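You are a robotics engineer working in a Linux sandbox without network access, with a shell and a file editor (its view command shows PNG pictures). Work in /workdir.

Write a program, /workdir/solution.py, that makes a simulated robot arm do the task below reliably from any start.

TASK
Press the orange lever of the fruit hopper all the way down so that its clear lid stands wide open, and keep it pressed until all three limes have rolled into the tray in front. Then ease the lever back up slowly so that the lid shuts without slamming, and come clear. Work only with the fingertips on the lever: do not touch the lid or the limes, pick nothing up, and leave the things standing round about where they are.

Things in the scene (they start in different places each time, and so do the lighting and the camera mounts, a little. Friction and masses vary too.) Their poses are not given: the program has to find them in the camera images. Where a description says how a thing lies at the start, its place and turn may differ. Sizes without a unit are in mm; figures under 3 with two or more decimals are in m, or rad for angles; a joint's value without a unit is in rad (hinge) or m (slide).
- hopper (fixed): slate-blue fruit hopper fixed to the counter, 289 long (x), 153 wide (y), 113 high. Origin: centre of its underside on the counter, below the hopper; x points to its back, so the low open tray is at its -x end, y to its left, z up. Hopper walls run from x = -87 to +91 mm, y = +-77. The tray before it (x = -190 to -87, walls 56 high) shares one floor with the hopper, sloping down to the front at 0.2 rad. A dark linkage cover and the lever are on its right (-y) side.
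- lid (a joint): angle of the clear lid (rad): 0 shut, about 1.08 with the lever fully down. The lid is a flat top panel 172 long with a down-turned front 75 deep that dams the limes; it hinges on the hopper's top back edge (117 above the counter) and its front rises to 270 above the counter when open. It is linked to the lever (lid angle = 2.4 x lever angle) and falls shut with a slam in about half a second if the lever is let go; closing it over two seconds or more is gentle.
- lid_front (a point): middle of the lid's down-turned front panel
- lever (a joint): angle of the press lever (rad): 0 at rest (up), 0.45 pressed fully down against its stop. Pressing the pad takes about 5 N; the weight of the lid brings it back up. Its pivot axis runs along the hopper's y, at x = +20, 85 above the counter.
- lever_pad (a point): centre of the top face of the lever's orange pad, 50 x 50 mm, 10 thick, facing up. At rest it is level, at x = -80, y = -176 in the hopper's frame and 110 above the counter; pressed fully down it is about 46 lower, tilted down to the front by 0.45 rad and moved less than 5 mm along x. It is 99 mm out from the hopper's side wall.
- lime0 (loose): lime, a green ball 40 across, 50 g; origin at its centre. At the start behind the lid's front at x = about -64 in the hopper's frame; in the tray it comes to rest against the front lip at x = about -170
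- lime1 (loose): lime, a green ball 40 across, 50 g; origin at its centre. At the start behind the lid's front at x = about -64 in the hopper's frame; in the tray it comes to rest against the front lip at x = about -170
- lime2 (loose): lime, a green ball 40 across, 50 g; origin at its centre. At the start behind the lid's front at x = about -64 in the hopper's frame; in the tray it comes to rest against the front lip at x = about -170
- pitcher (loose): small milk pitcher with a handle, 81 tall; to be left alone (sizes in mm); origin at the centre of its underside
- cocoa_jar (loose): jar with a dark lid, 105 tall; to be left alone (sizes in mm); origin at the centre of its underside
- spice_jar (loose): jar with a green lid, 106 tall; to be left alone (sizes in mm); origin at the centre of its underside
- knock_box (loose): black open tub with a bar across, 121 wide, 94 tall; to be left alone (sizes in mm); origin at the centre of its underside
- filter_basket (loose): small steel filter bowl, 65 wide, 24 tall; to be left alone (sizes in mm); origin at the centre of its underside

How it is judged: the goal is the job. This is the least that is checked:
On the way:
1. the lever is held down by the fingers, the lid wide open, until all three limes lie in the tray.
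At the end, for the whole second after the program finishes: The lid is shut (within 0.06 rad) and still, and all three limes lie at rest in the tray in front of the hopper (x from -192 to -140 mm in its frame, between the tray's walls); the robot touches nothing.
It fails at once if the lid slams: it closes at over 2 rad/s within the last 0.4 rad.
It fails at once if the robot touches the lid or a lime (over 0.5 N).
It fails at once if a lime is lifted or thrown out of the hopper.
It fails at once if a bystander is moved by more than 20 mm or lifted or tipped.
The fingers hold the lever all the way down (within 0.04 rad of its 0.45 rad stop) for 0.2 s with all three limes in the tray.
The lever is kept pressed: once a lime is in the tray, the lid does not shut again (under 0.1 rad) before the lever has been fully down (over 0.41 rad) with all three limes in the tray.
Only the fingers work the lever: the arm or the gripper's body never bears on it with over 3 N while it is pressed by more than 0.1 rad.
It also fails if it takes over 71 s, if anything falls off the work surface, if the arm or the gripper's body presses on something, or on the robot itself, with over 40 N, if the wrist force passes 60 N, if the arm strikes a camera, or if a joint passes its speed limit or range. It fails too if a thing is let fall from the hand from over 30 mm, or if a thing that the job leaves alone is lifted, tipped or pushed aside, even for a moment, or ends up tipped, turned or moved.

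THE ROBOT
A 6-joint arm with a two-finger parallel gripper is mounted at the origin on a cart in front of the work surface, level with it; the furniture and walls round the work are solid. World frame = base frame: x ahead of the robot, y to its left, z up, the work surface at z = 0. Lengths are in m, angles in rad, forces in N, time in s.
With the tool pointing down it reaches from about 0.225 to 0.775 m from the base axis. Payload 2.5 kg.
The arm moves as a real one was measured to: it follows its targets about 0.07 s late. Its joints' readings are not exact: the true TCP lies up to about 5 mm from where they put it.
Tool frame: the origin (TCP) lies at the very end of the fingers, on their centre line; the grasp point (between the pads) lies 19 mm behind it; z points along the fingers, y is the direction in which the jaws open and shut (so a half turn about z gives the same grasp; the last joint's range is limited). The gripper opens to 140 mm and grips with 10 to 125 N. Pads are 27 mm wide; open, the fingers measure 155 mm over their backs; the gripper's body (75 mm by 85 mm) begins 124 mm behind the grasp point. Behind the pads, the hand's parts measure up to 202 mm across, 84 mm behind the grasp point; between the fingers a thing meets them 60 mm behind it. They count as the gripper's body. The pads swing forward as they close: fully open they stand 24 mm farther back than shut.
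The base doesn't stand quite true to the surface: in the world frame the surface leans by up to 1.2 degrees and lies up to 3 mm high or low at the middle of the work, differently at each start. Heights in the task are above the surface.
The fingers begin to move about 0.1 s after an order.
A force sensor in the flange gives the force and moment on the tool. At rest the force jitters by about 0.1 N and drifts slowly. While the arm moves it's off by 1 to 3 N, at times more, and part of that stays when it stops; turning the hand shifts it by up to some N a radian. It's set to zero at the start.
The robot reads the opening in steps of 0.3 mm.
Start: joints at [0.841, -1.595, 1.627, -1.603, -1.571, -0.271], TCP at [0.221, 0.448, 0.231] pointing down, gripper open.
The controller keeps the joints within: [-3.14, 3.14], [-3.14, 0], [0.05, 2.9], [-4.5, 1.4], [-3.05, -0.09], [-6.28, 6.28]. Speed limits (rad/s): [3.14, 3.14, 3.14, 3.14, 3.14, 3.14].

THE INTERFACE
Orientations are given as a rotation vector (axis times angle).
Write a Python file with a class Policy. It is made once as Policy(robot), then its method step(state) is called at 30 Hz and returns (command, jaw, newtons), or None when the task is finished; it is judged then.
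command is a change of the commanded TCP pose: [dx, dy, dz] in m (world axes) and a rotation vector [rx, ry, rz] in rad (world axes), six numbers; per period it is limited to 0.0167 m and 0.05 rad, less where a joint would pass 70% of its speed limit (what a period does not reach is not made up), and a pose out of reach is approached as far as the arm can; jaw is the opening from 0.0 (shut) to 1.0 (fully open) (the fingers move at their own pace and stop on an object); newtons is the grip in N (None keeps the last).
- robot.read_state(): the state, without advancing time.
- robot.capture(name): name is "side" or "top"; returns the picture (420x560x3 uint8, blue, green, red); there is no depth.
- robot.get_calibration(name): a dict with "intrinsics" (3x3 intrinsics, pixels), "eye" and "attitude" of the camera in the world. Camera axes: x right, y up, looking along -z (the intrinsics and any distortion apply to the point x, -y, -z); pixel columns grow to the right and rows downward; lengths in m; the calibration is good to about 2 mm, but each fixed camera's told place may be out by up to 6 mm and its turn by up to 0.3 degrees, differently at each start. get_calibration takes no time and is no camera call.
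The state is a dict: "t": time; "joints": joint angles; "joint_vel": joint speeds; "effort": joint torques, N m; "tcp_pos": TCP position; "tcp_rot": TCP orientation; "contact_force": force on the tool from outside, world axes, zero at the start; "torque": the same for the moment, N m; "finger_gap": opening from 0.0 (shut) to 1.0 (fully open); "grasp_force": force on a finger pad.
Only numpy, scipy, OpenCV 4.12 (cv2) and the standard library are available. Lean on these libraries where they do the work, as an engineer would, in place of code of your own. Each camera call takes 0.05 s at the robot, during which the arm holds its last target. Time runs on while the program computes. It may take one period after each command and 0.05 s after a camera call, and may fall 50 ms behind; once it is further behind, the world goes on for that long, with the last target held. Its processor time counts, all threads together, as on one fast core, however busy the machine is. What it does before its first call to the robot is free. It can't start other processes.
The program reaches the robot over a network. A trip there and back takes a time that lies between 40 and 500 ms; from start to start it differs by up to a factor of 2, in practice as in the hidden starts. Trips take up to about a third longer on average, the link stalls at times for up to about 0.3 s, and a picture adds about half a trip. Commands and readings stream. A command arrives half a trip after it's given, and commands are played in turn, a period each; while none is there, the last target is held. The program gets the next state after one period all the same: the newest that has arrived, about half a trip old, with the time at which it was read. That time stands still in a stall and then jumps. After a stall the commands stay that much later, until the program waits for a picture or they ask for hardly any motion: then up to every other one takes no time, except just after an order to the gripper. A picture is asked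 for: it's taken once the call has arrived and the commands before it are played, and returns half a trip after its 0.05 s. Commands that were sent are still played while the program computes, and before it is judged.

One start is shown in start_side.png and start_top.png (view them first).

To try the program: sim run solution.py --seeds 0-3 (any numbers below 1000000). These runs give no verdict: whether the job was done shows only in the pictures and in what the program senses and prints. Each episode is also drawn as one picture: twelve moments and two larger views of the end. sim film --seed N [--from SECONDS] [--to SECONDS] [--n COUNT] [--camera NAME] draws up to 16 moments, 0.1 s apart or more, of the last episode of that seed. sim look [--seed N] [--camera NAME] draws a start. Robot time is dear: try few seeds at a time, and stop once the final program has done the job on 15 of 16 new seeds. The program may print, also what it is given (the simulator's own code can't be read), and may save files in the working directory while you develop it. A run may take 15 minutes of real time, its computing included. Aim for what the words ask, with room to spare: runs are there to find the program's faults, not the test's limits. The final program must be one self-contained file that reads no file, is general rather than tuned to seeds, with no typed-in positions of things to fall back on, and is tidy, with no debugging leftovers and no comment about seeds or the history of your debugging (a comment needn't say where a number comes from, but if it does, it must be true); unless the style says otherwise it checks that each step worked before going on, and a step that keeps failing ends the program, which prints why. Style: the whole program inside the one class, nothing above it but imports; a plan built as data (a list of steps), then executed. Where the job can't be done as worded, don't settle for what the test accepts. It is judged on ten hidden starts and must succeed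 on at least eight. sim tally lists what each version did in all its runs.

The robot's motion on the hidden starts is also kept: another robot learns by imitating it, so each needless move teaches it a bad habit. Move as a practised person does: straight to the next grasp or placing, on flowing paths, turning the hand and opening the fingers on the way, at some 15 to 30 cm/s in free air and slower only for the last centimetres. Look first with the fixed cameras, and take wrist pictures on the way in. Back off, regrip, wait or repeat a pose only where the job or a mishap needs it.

View /workdir/start_side.png

View /workdir/start_top.png

```bash
cd /workdir; ls -la; sim --help; sim run --help; sim look --help; sim film --help; nproc; python3 -V
```

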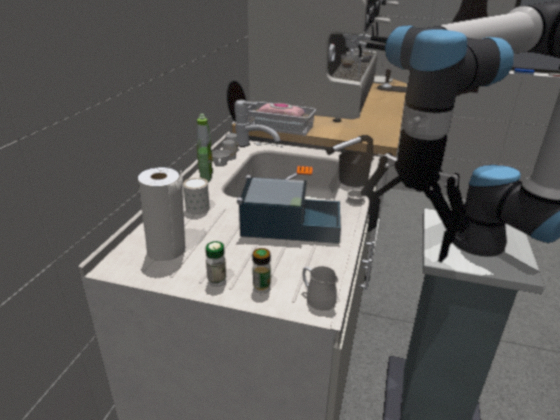

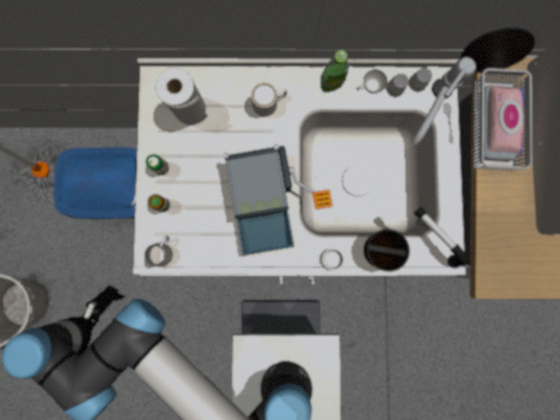

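```text
total 708
drwxr-xr-x  3 agent agent   4096 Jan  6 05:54 .
drwxr-xr-x 23 root  root    4096 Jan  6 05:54 ..
drwxr-xr-x  2 agent agent   4096 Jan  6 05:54 pics
-rw-r--r--  1 agent agent 361340 Jan  1  1970 start_side.png
-rw-r--r--  1 agent agent 345979 Jan  1  1970 start_top.png
usage: sim [-h] {run,look,film,tally} ...

positional arguments:
  {run,look,film,tally}

options:
  -h, --help            show this help message and exit
usage: sim run [-h] [--seeds SEEDS] [--film] program

positional arguments:
  program

options:
  -h, --help     show this help message and exit
  --seeds SEEDS
  --film
usage: sim look [-h] [--seed SEED] [--camera CAMERA]

options:
  -h, --help       show this help message and exit
  --seed SEED
  --camera CAMERA
usage: sim film [-h] [--seed SEED] [--from START] [--to STOP] [--n N]
                [--camera CAMERA]

options:
  -h, --help       show this help message and exit
  --seed SEED
  --from START
  --to STOP
  --n N
  --camera CAMERA
4
Python 3.13.15
```

```bash
cd /workdir; ls pics; for s in 1 2 3 4 5 6; do sim look --seed $s; done; ls pics; python3 -c "import scipy,numpy,cv2;print(scipy.__version__,numpy.__version__,cv2.__version__)"; pip list 2>/dev/null
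```

```text
picture: /workdir/pics/look_1.png
picture: /workdir/pics/look_2.png
picture: /workdir/pics/look_3.png
picture: /workdir/pics/look_4.png
picture: /workdir/pics/look_5.png
picture: /workdir/pics/look_6.png
look_1.png
look_2.png
look_3.png
look_4.png
look_5.png
look_6.png
1.16.1 2.3.5 4.12.0
```

```bash
cd /workdir; python3 -c "
import cv2,numpy as np
I=[cv2.imread(f'pics/look_{i}.png') for i in range(1,7)]
print(I[0].shape)
cv2.imwrite('m.png',np.vstack(I[:3]));cv2.imwrite('m2.png',np.vstack(I[3:]))"
```

View /workdir/m.png

View /workdir/m2.png

```text
(420, 560, 3)
```

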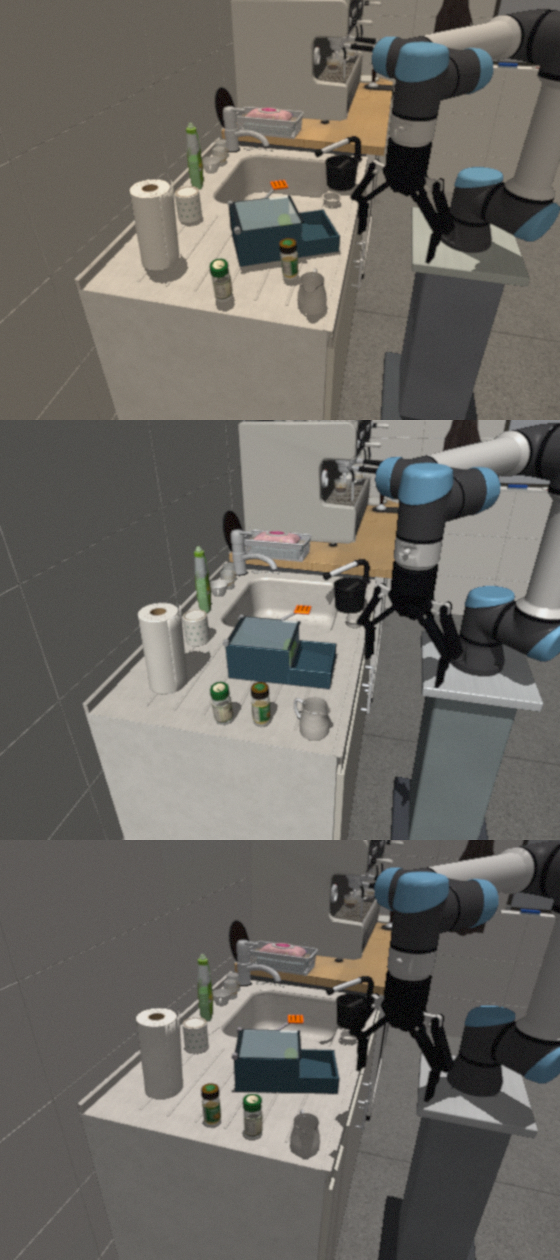

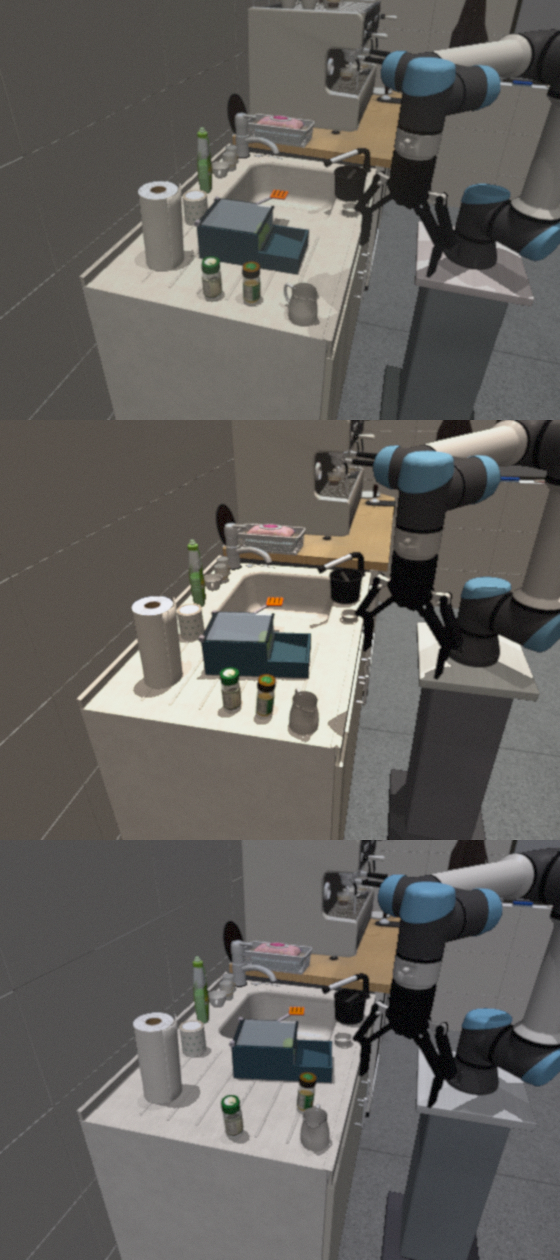

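```bash
cd /workdir; mkdir -p data; cat > grab.py <<'E'
import numpy as np, pickle, time, os
class Policy:
    def __init__(s, robot):
        s.r=robot
    def step(s, st):
        d={'st':st}
        for n in('top','side'):
            d[n]=s.r.capture(n); d[n+'_cal']=s.r.get_calibration(n)
        print(st, d['top_cal'], d['side_cal'], s.r.read_state()['t'])
        k=int(abs(d['top_cal']['eye'][0])*1e7)
        pickle.dump(d,open(f'/workdir/data/g_{k}.pkl','wb'))
        print(k)
        return None
E
time sim run grab.py --seeds 0-7; ls data pics
```

```text
seed 0: ran (2.09 s)
  peaks (forces smoothed over 0.04 s; joint_speed as a share of its limit): {'wrist_N': 0.02, 'joint_speed': 0.0}
  printed:
    {'t': 0.0, 'joints': array([ 0.840696, -1.5945  ,  1.627212, -1.6035  , -1.5708  , -0.27132 ]), 'joint_vel': array([ 4.25223233e-04, -2.94522734e-04, -3.19693854e-05, -1.05923337e-03,
           -1.12025012e-04,  1.59020876e-04]), 'effort': array([-4.81826608e-02, -2.30922618e+01, -2.36739203e+01, -2.62231590e+00,
           -1.47340190e-02,  2.86398579e-03]), 'tcp_pos': array([0.22143319, 0.44829864, 0.23119296]), 'tcp_rot': array([ 2.66836596e+00,  1.65812867e+00, -1.09327011e-05]), 'contact_force': array([0., 0., 0.]), 'torque': array([-3.30051701e-05, -4.64393288e-04,  2.80916329e-04]), 'grasp_force': 0.0, 'finger_gap': 0.9997714285714285} {'intrinsics': array([[458.8304565 ,   0.        , 270.80460068],
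           [  0.        , 458.8304565 , 200.11726595],
           [  0.        ,   0.        ,   1.        ]]), 'eye': array([0.41389971, 0.0661531 , 1.40513227]), 'attitude': array([ 0.09055518, -0.07581093, -1.56701596])} {'intrinsics': array([[443.21492652,   0.        , 286.99115782],
           [  0.        , 443.21492652, 201.21860591],
           [  0.        ,   0.        ,   1.        ]]), 'eye': array([0.23712021, 1.17595434, 0.74434095]), 'attitude': array([ 0.20426615, -1.48100652, -2.52463299])} 0.6667
    4138997
seed 1: ran (2.07 s)
  peaks (forces smoothed over 0.04 s; joint_speed as a share of its limit): {'wrist_N': 0.02, 'joint_speed': 0.0}
  printed:
    {'t': 0.0, 'joints': array([ 0.840696, -1.5945  ,  1.6272  , -1.6035  , -1.5708  , -0.271296]), 'joint_vel': array([-0.0003495 ,  0.00010776, -0.00077218,  0.00034022,  0.00100214,
            0.00105755]), 'effort': array([-4.62937484e-01, -2.22457007e+01, -2.37229628e+01, -2.65912731e+00,
           -1.42269090e-02,  6.82820641e-03]), 'tcp_pos': array([0.22143604, 0.44830183, 0.23119886]), 'tcp_rot': array([2.66838872e+00, 1.65809842e+00, 7.15816843e-06]), 'contact_force': array([0., 0., 0.]), 'torque': array([0.00538258, 0.00358818, 0.00202822]), 'grasp_force': 0.0, 'finger_gap': 0.9997714285714285} {'intrinsics': array([[458.8304565 ,   0.        , 270.80460068],
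           [  0.        , 458.8304565 , 200.11726595],
           [  0.        ,   0.        ,   1.        ]]), 'eye': array([0.43635278, 0.07263553, 1.39962345]), 'attitude': array([ 0.04572247, -0.05691334, -1.58912437])} {'intrinsics': array([[443.21492652,   0.        , 286.99115782],
           [  0.        , 443.21492652, 201.21860591],
           [  0.        ,   0.        ,   1.        ]]), 'eye': array([0.2669404 , 1.18998895, 0.7556287 ]), 'attitude': array([ 0.15942186, -1.47385227, -2.53393954])} 0.6583
    4363527
seed 2: ran (2.1 s)
  peaks (forces smoothed over 0.04 s; joint_speed as a share of its limit): {'wrist_N': 0.03, 'joint_speed': 0.0}
  printed:
    {'t': 0.0, 'joints': array([ 0.840708, -1.5945  ,  1.627212, -1.6035  , -1.5708  , -0.271296]), 'joint_vel': array([-1.58392604e-04, -4.32148034e-04,  5.80027274e-04, -4.20547684e-05,
            7.48597208e-04, -6.09248781e-04]), 'effort': array([ 5.11169570e-02, -2.33068378e+01, -2.36600002e+01, -2.61307410e+00,
           -1.23975963e-02, -5.22079405e-03]), 'tcp_pos': array([0.22142781, 0.4483013 , 0.23119296]), 'tcp_rot': array([ 2.66837591e+00,  1.65811266e+00, -1.09325353e-05]), 'contact_force': array([0., 0., 0.]), 'torque': array([-8.26287448e-05,  7.81971608e-04,  5.89679669e-04]), 'grasp_force': 0.0, 'finger_gap': 0.9997714285714285} {'intrinsics': array([[458.8304565 ,   0.        , 270.80460068],
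           [  0.        , 458.8304565 , 200.11726595],
           [  0.        ,   0.        ,   1.        ]]), 'eye': array([0.39444271, 0.04379004, 1.42544037]), 'attitude': array([ 0.09818824, -0.0694415 , -1.59943717])} {'intrinsics': array([[443.21492652,   0.        , 286.99115782],
           [  0.        , 443.21492652, 201.21860591],
           [  0.        ,   0.        ,   1.        ]]), 'eye': array([0.2568739 , 1.17364391, 0.76129205]), 'attitude': array([ 0.22124445, -1.45862811, -2.5422728 ])} 0.6833
    3944427
seed 3: ran (1.96 s)
  peaks (forces smoothed over 0.04 s; joint_speed as a share of its limit): {'wrist_N': 0.02, 'joint_speed': 0.0}
  printed:
    {'t': 0.0, 'joints': array([ 0.840708, -1.5945  ,  1.6272  , -1.6035  , -1.570788, -0.271296]), 'joint_vel': array([-2.83978431e-04,  7.33804954e-04,  1.64029694e-04,  2.49342119e-04,
           -5.00674459e-05, -5.41105869e-04]), 'effort': array([ 5.26439882e-01, -2.35259864e+01, -2.36456939e+01, -2.59525020e+00,
            2.47624115e-02, -1.07319810e-03]), 'tcp_pos': array([0.22142759, 0.44830724, 0.23119886]), 'tcp_rot': array([-2.66837322e+00, -1.65811099e+00, -1.86381761e-06]), 'contact_force': array([0., 0., 0.]), 'torque': array([-0.00423741,  0.00066369,  0.00323028]), 'grasp_force': 0.0, 'finger_gap': 0.9997714285714285} {'intrinsics': array([[458.8304565 ,   0.        , 270.80460068],
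           [  0.        , 458.8304565 , 200.11726595],
           [  0.        ,   0.        ,   1.        ]]), 'eye': array([0.38653732, 0.05498184, 1.41638938]), 'attitude': array([ 0.09289355, -0.07876217, -1.58194354])} {'intrinsics': array([[443.21492652,   0.        , 286.99115782],
           [  0.        , 443.21492652, 201.21860591],
           [  0.        ,   0.        ,   1.        ]]), 'eye': array([0.22173581, 1.17737712, 0.74195628]), 'attitude': array([ 0.20358332, -1.4518357 , -2.493614  ])} 0.5667
    3865373
seed 4: ran (2.21 s)
  peaks (forces smoothed over 0.04 s; joint_speed as a share of its limit): {'wrist_N': 0.02, 'joint_speed': 0.0}
  printed:
    {'t': 0.0, 'joints': array([ 0.840708, -1.5945  ,  1.6272  , -1.603488, -1.5708  , -0.271296]), 'joint_vel': array([-0.0002605 ,  0.00027625, -0.00073912, -0.00014503, -0.00034801,
           -0.00016166]), 'effort': array([-3.24611481e-01, -2.23201967e+01, -2.37259566e+01, -2.65499718e+00,
           -1.82804498e-02, -3.95646699e-03]), 'tcp_pos': array([0.22142791, 0.44830141, 0.23119766]), 'tcp_rot': array([ 2.66837591e+00,  1.65811266e+00, -1.09325353e-05]), 'contact_force': array([0., 0., 0.]), 'torque': array([ 0.00075168, -0.0014059 ,  0.00657891]), 'grasp_force': 0.0, 'finger_gap': 0.9997714285714285} {'intrinsics': array([[458.8304565 ,   0.        , 270.80460068],
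           [  0.        , 458.8304565 , 200.11726595],
           [  0.        ,   0.        ,   1.        ]]), 'eye': array([0.43178264, 0.07423674, 1.39876181]), 'attitude': array([ 0.06780238, -0.0847956 , -1.60170805])} {'intrinsics': array([[443.21492652,   0.        , 286.99115782],
           [  0.        , 443.21492652, 201.21860591],
           [  0.        ,   0.        ,   1.        ]]), 'eye': array([0.25233812, 1.19309626, 0.7553582 ]), 'attitude': array([ 0.16030379, -1.47426367, -2.47375217])} 0.7667
    4317826
seed 5: ran (2.15 s)
  peaks (forces smoothed over 0.04 s; joint_speed as a share of its limit): {'wrist_N': 0.02, 'joint_speed': 0.0}
  printed:
    {'t': 0.0, 'joints': array([ 0.840708, -1.5945  ,  1.6272  , -1.603512, -1.5708  , -0.271308]), 'joint_vel': array([ 0.00017606,  0.00095473, -0.00170886, -0.00020657, -0.00088359,
            0.00034213]), 'effort': array([-6.96610805e-02, -2.33180279e+01, -2.36685563e+01, -2.60720086e+00,
           -3.05905037e-02,  3.41594507e-03]), 'tcp_pos': array([0.22143342, 0.44830756, 0.23120006]), 'tcp_rot': array([-2.66837019e+00, -1.65813130e+00, -2.52489521e-05]), 'contact_force': array([0., 0., 0.]), 'torque': array([-0.00633148, -0.00222685, -0.00054016]), 'grasp_force': 0.0, 'finger_gap': 0.9997714285714285} {'intrinsics': array([[458.8304565 ,   0.        , 270.80460068],
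           [  0.        , 458.8304565 , 200.11726595],
           [  0.        ,   0.        ,   1.        ]]), 'eye': array([0.39032996, 0.04502256, 1.42350763]), 'attitude': array([ 0.10070288, -0.07831316, -1.58958089])} {'intrinsics': array([[443.21492652,   0.        , 286.99115782],
           [  0.        , 443.21492652, 201.21860591],
           [  0.        ,   0.        ,   1.        ]]), 'eye': array([0.26568122, 1.16612772, 0.75650086]), 'attitude': array([ 0.19754729, -1.45254043, -2.56317904])} 0.725
    3903299
seed 6: ran (2.15 s)
  peaks (forces smoothed over 0.04 s; joint_speed as a share of its limit): {'wrist_N': 0.02, 'joint_speed': 0.0}
  printed:
    {'t': 0.0, 'joints': array([ 0.840696, -1.5945  ,  1.6272  , -1.6035  , -1.570812, -0.271296]), 'joint_vel': array([-0.00052497,  0.00083206,  0.00104647, -0.00181441,  0.00053991,
            0.0001259 ]), 'effort': array([-4.17702855e-01, -2.24715742e+01, -2.37144525e+01, -2.64127138e+00,
           -1.72386794e-02,  3.27255487e-03]), 'tcp_pos': array([0.22143912, 0.44829908, 0.23119886]), 'tcp_rot': array([2.66837894e+00, 1.65809235e+00, 1.24523847e-05]), 'contact_force': array([0., 0., 0.]), 'torque': array([ 0.00078312, -0.00423713,  0.00292166]), 'grasp_force': 0.0, 'finger_gap': 0.9997714285714285} {'intrinsics': array([[458.8304565 ,   0.        , 270.80460068],
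           [  0.        , 458.8304565 , 200.11726595],
           [  0.        ,   0.        ,   1.        ]]), 'eye': array([0.41793   , 0.04580553, 1.42959993]), 'attitude': array([ 0.07276964, -0.06167299, -1.54625907])} {'intrinsics': array([[443.21492652,   0.        , 286.99115782],
           [  0.        , 443.21492652, 201.21860591],
           [  0.        ,   0.        ,   1.        ]]), 'eye': array([0.25053962, 1.17646961, 0.76386671]), 'attitude': array([ 0.17541476, -1.43922042, -2.51921029])} 0.725
    4179300
seed 7: ran (2.14 s)
  peaks (forces smoothed over 0.04 s; joint_speed as a share of its limit): {'wrist_N': 0.03, 'joint_speed': 0.0}
  printed:
    {'t': 0.0, 'joints': array([ 0.840696, -1.5945  ,  1.6272  , -1.603512, -1.5708  , -0.271308]), 'joint_vel': array([-6.35814471e-04, -1.66503329e-05,  2.37860677e-05,  7.39297907e-05,
            3.85460619e-05, -8.09566625e-04]), 'effort': array([ 2.05415924e-01, -2.35459060e+01, -2.36494296e+01, -2.58565010e+00,
           -1.26415182e-02, -1.00807564e-02]), 'tcp_pos': array([0.2214388 , 0.44830491, 0.23120006]), 'tcp_rot': array([-2.66838014e+00, -1.65811529e+00, -2.52489604e-05]), 'contact_force': array([0., 0., 0.]), 'torque': array([ 0.00499314, -0.0017404 , -0.00461018]), 'grasp_force': 0.0, 'finger_gap': 0.9997714285714285} {'intrinsics': array([[458.8304565 ,   0.        , 270.80460068],
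           [  0.        , 458.8304565 , 200.11726595],
           [  0.        ,   0.        ,   1.        ]]), 'eye': array([0.40143804, 0.05737786, 1.39475949]), 'attitude': array([ 0.06888094, -0.08525512, -1.58483657])} {'intrinsics': array([[443.21492652,   0.        , 286.99115782],
           [  0.        , 443.21492652, 201.21860591],
           [  0.        ,   0.        ,   1.        ]]), 'eye': array([0.23180467, 1.15326797, 0.73969933]), 'attitude': array([ 0.19563374, -1.46472408, -2.49580467])} 0.725
    4014380
8 run
data:
g_3865373.pkl
g_3903299.pkl
g_3944427.pkl
g_4014380.pkl
g_4138997.pkl
g_4179300.pkl
g_4317826.pkl
g_4363527.pkl

pics:
look_1.png
look_2.png
look_3.png
look_4.png
look_5.png
look_6.png

real	0m26.095s
user	0m0.047s
sys	0m0.005s
```

```bash
cd /workdir; cat > view.py <<'E'
import pickle,glob,cv2,numpy as np
T=[];S=[]
for f in sorted(glob.glob('data/g_*.pkl')):
    d=pickle.load(open(f,'rb'))
    T.append(cv2.resize(d['top'][120:290,200:380],None,fx=2.6,fy=2.6,interpolation=cv2.INTER_CUBIC))
    S.append(cv2.resize(d['side'][140:290,190:370],None,fx=2.6,fy=2.6,interpolation=cv2.INTER_CUBIC))
cv2.imwrite('m.png',np.vstack([np.hstack(T[:4]),np.hstack(T[4:8])]))
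cv2.imwrite('m2.png',np.vstack([np.hstack(S[:4]),np.hstack(S[4:8])]))
E
python3 view.py
```

View /workdir/m.png

View /workdir/m2.png

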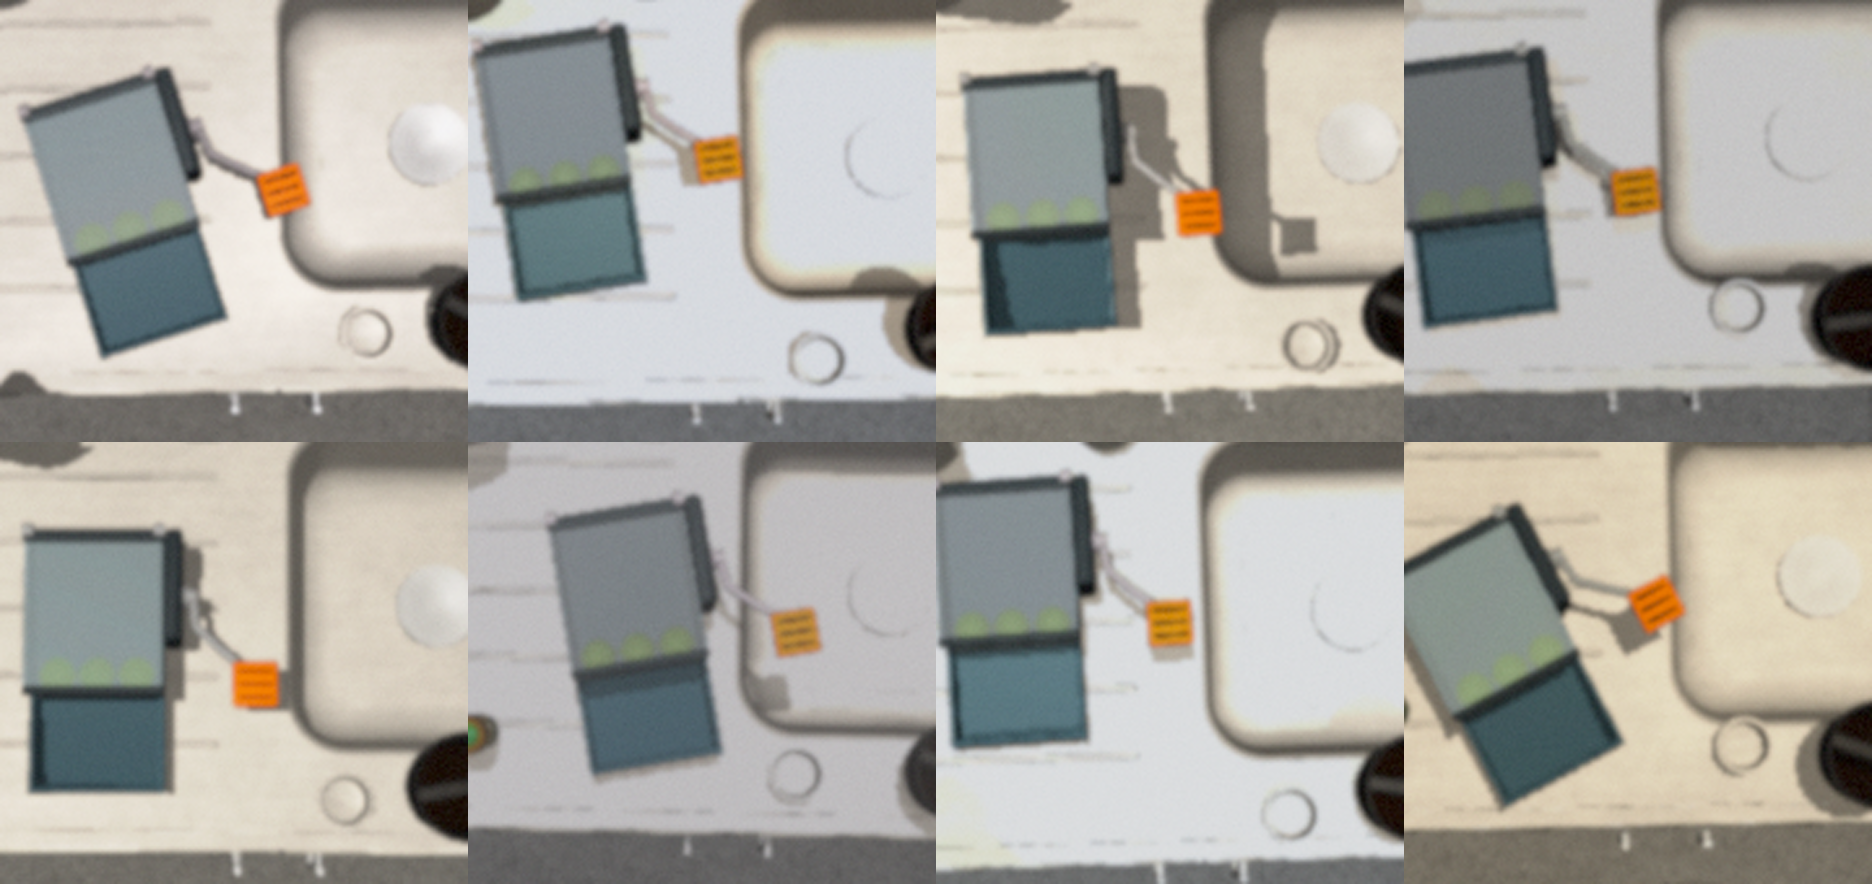

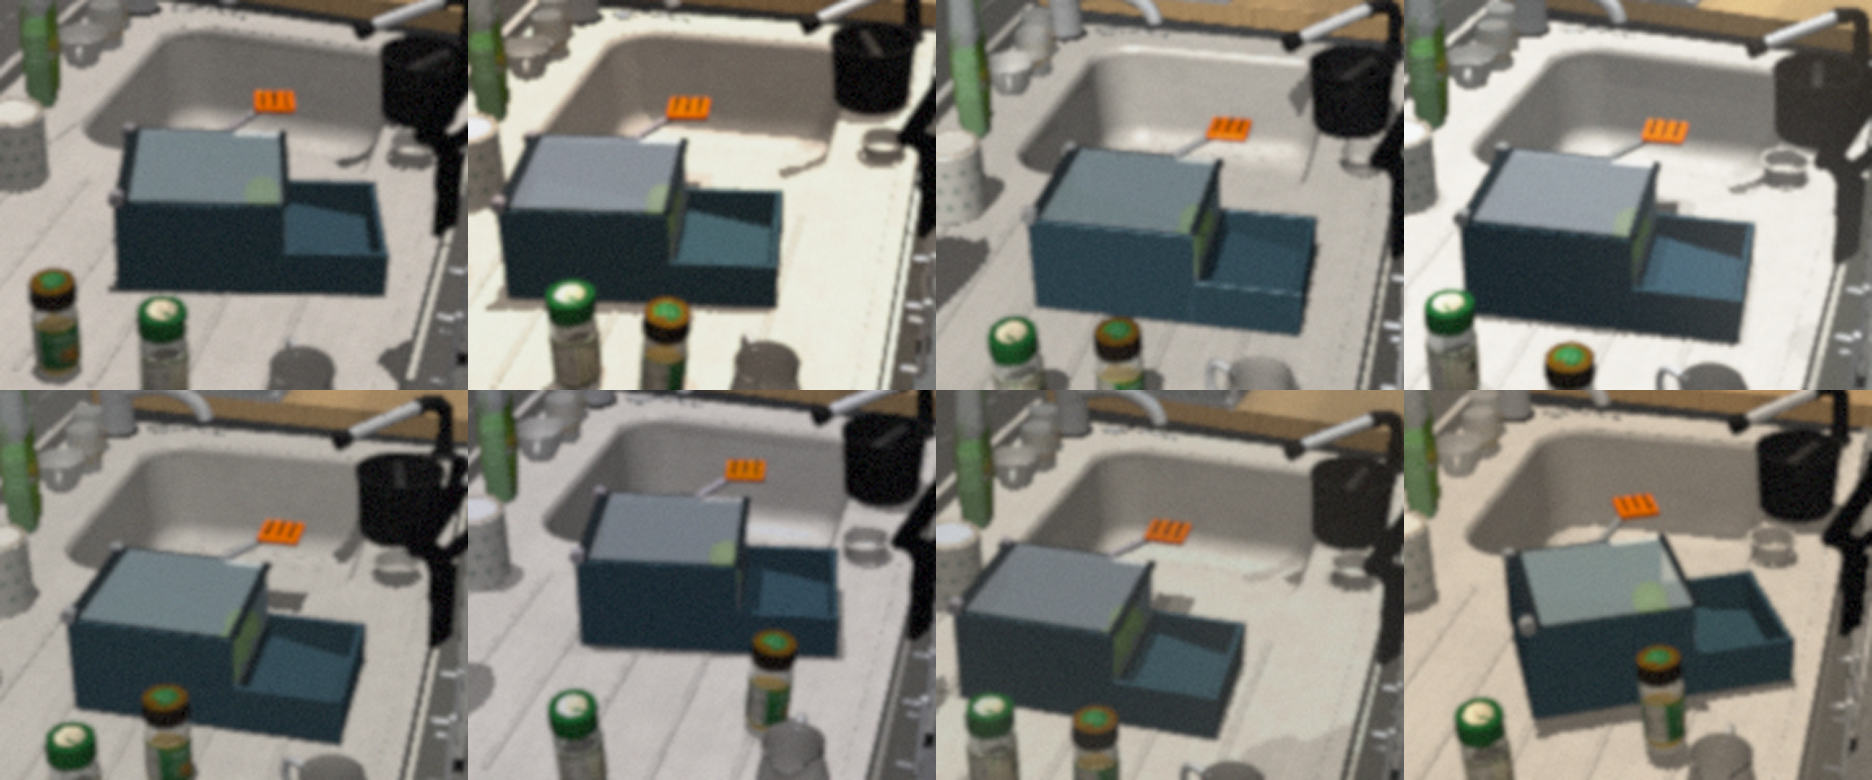

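```bash
cd /workdir; cat > per.py <<'E'
import pickle,glob,cv2,numpy as np,time
from scipy.spatial.transform import Rotation as R
from scipy.optimize import least_squares
def proj(c,P):
    q=R.from_rotvec(c['attitude']).inv().apply(np.reshape(P,(-1,3))-c['eye'])*[1,-1,-1]
    u=q@c['intrinsics'].T
    return (u[:,:2]/u[:,2:]).reshape(np.shape(P)[:-1]+(2,))
def back(c,uv,z):
    d=R.from_rotvec(c['attitude']).apply(np.linalg.solve(c['intrinsics'],[*uv,1])*[1,-1,-1])
    return c['eye']+d*(z-c['eye'][2])/d[2]
def blobs(im):
    h=cv2.cvtColor(im,cv2.COLOR_BGR2HSV)
    m=cv2.inRange(h,(4,150,110),(26,255,255))
    m=cv2.morphologyEx(m,cv2.MORPH_CLOSE,np.ones((3,3),np.uint8))
    out=[]
    for c in cv2.findContours(m,cv2.RETR_EXTERNAL,cv2.CHAIN_APPROX_NONE)[0]:
        M=cv2.moments(cv2.convexHull(c))
        if M['m00']>20: out.append((M['m10']/M['m00'],M['m01']/M['m00'],M['m00']))
    return out
if __name__=='__main__':
  for f in sorted(glob.glob('data/g_*.pkl')):
    d=pickle.load(open(f,'rb'));print(f)
    for n in('top','side'):
        for b in blobs(d[n]):
            print('  ',n,np.round(b,1),np.round(back(d[n+'_cal'],b[:2],.105)*1000,1), cv2.cvtColor(d[n],cv2.COLOR_BGR2HSV)[int(b[1]),int(b[0])])
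E
python3 per.py
```

```text
data/g_3865373.pkl
   top [308.3 192.7 265. ] [550.4 -42.3 105. ] [ 14 244 218]
   top [ 49.5 169.3 194.5] [629.  708.9 105. ] [ 14 249 119]
   side [295.4 178.8 110.5] [550.2 -45.1 105. ] [ 13 242 156]
data/g_3903299.pkl
   top [161.1 211.3 106. ] [515.2 380.5 105. ] [ 60 120 151]
   top [296.  181.  237.5] [595.2 -11.9 105. ] [ 19 223 173]
   top [ 46.9 176.  200.5] [626.4 717.4 105. ] [ 14 243 106]
   side [266.4 259.8 122. ] [515.9 375.9 105. ] [ 60 112 153]
   side [274.3 181.  125. ] [596.9  -8.5 105. ] [ 15 238 164]
data/g_3944427.pkl
   top [300.8 201.1 256. ] [530.  -20.8 105. ] [ 15 255 201]
   top [ 47.  173.8 196. ] [634.2 721.5 105. ] [ 13 224 115]
   side [302.2 189.1 108. ] [528.6  -0.9 105. ] [ 13 243 175]
data/g_4014380.pkl
   top [288.6 193.4 266.5] [546.4  -7.8 105. ] [ 18 235 141]
   top [ 30.4 166.2 217. ] [634.6 721.8 105. ] [ 13 243 102]
   side [253.2 277.8 107. ] [514.  420.2 105. ] [ 65 122 159]
   side [289.9 190.1 115.5] [547.7  -9.  105. ] [ 14 206 209]
data/g_4138997.pkl
   top [298.  212.9 251.5] [515.7   1.1 105. ] [ 15 253 222]
   top [ 48.  170.5 204. ] [637.1 721.  105. ] [ 13 228 134]
   side [297.5 194.1 113.5] [509.3  14.8 105. ] [ 13 232 169]
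data/g_4179300.pkl
   top [325.7 192.7 202.5] [ 557. -102.  105.] [ 18 162 162]
   top [ 48.9 162.2 191.5] [628.  708.5 105. ] [ 12 217 100]
   side [296.1 170.5  95.5] [ 556.3 -101.7  105. ] [ 16 240 150]
data/g_4317826.pkl
   top [155.4 208.4 108.5] [544.  384.6 105. ] [ 63 119 156]
   top [289.3 189.1 233.5] [586.8   4.7 105. ] [ 19 224 165]
   top [ 39.9 181.7 202.5] [630.4 709.8 105. ] [ 14 255  96]
   side [278.7 194.  105. ] [593.3   6.9 105. ] [ 13 201 160]
data/g_4363527.pkl
   top [296.7 182.  272. ] [570.8 -11.8 105. ] [ 14 245 175]
   top [ 38.8 166.2 220. ] [629.2 717.7 105. ] [ 13 231 128]
   side [278.6 184.3 122.5] [574.3 -20.2 105. ] [ 13 255 203]
```

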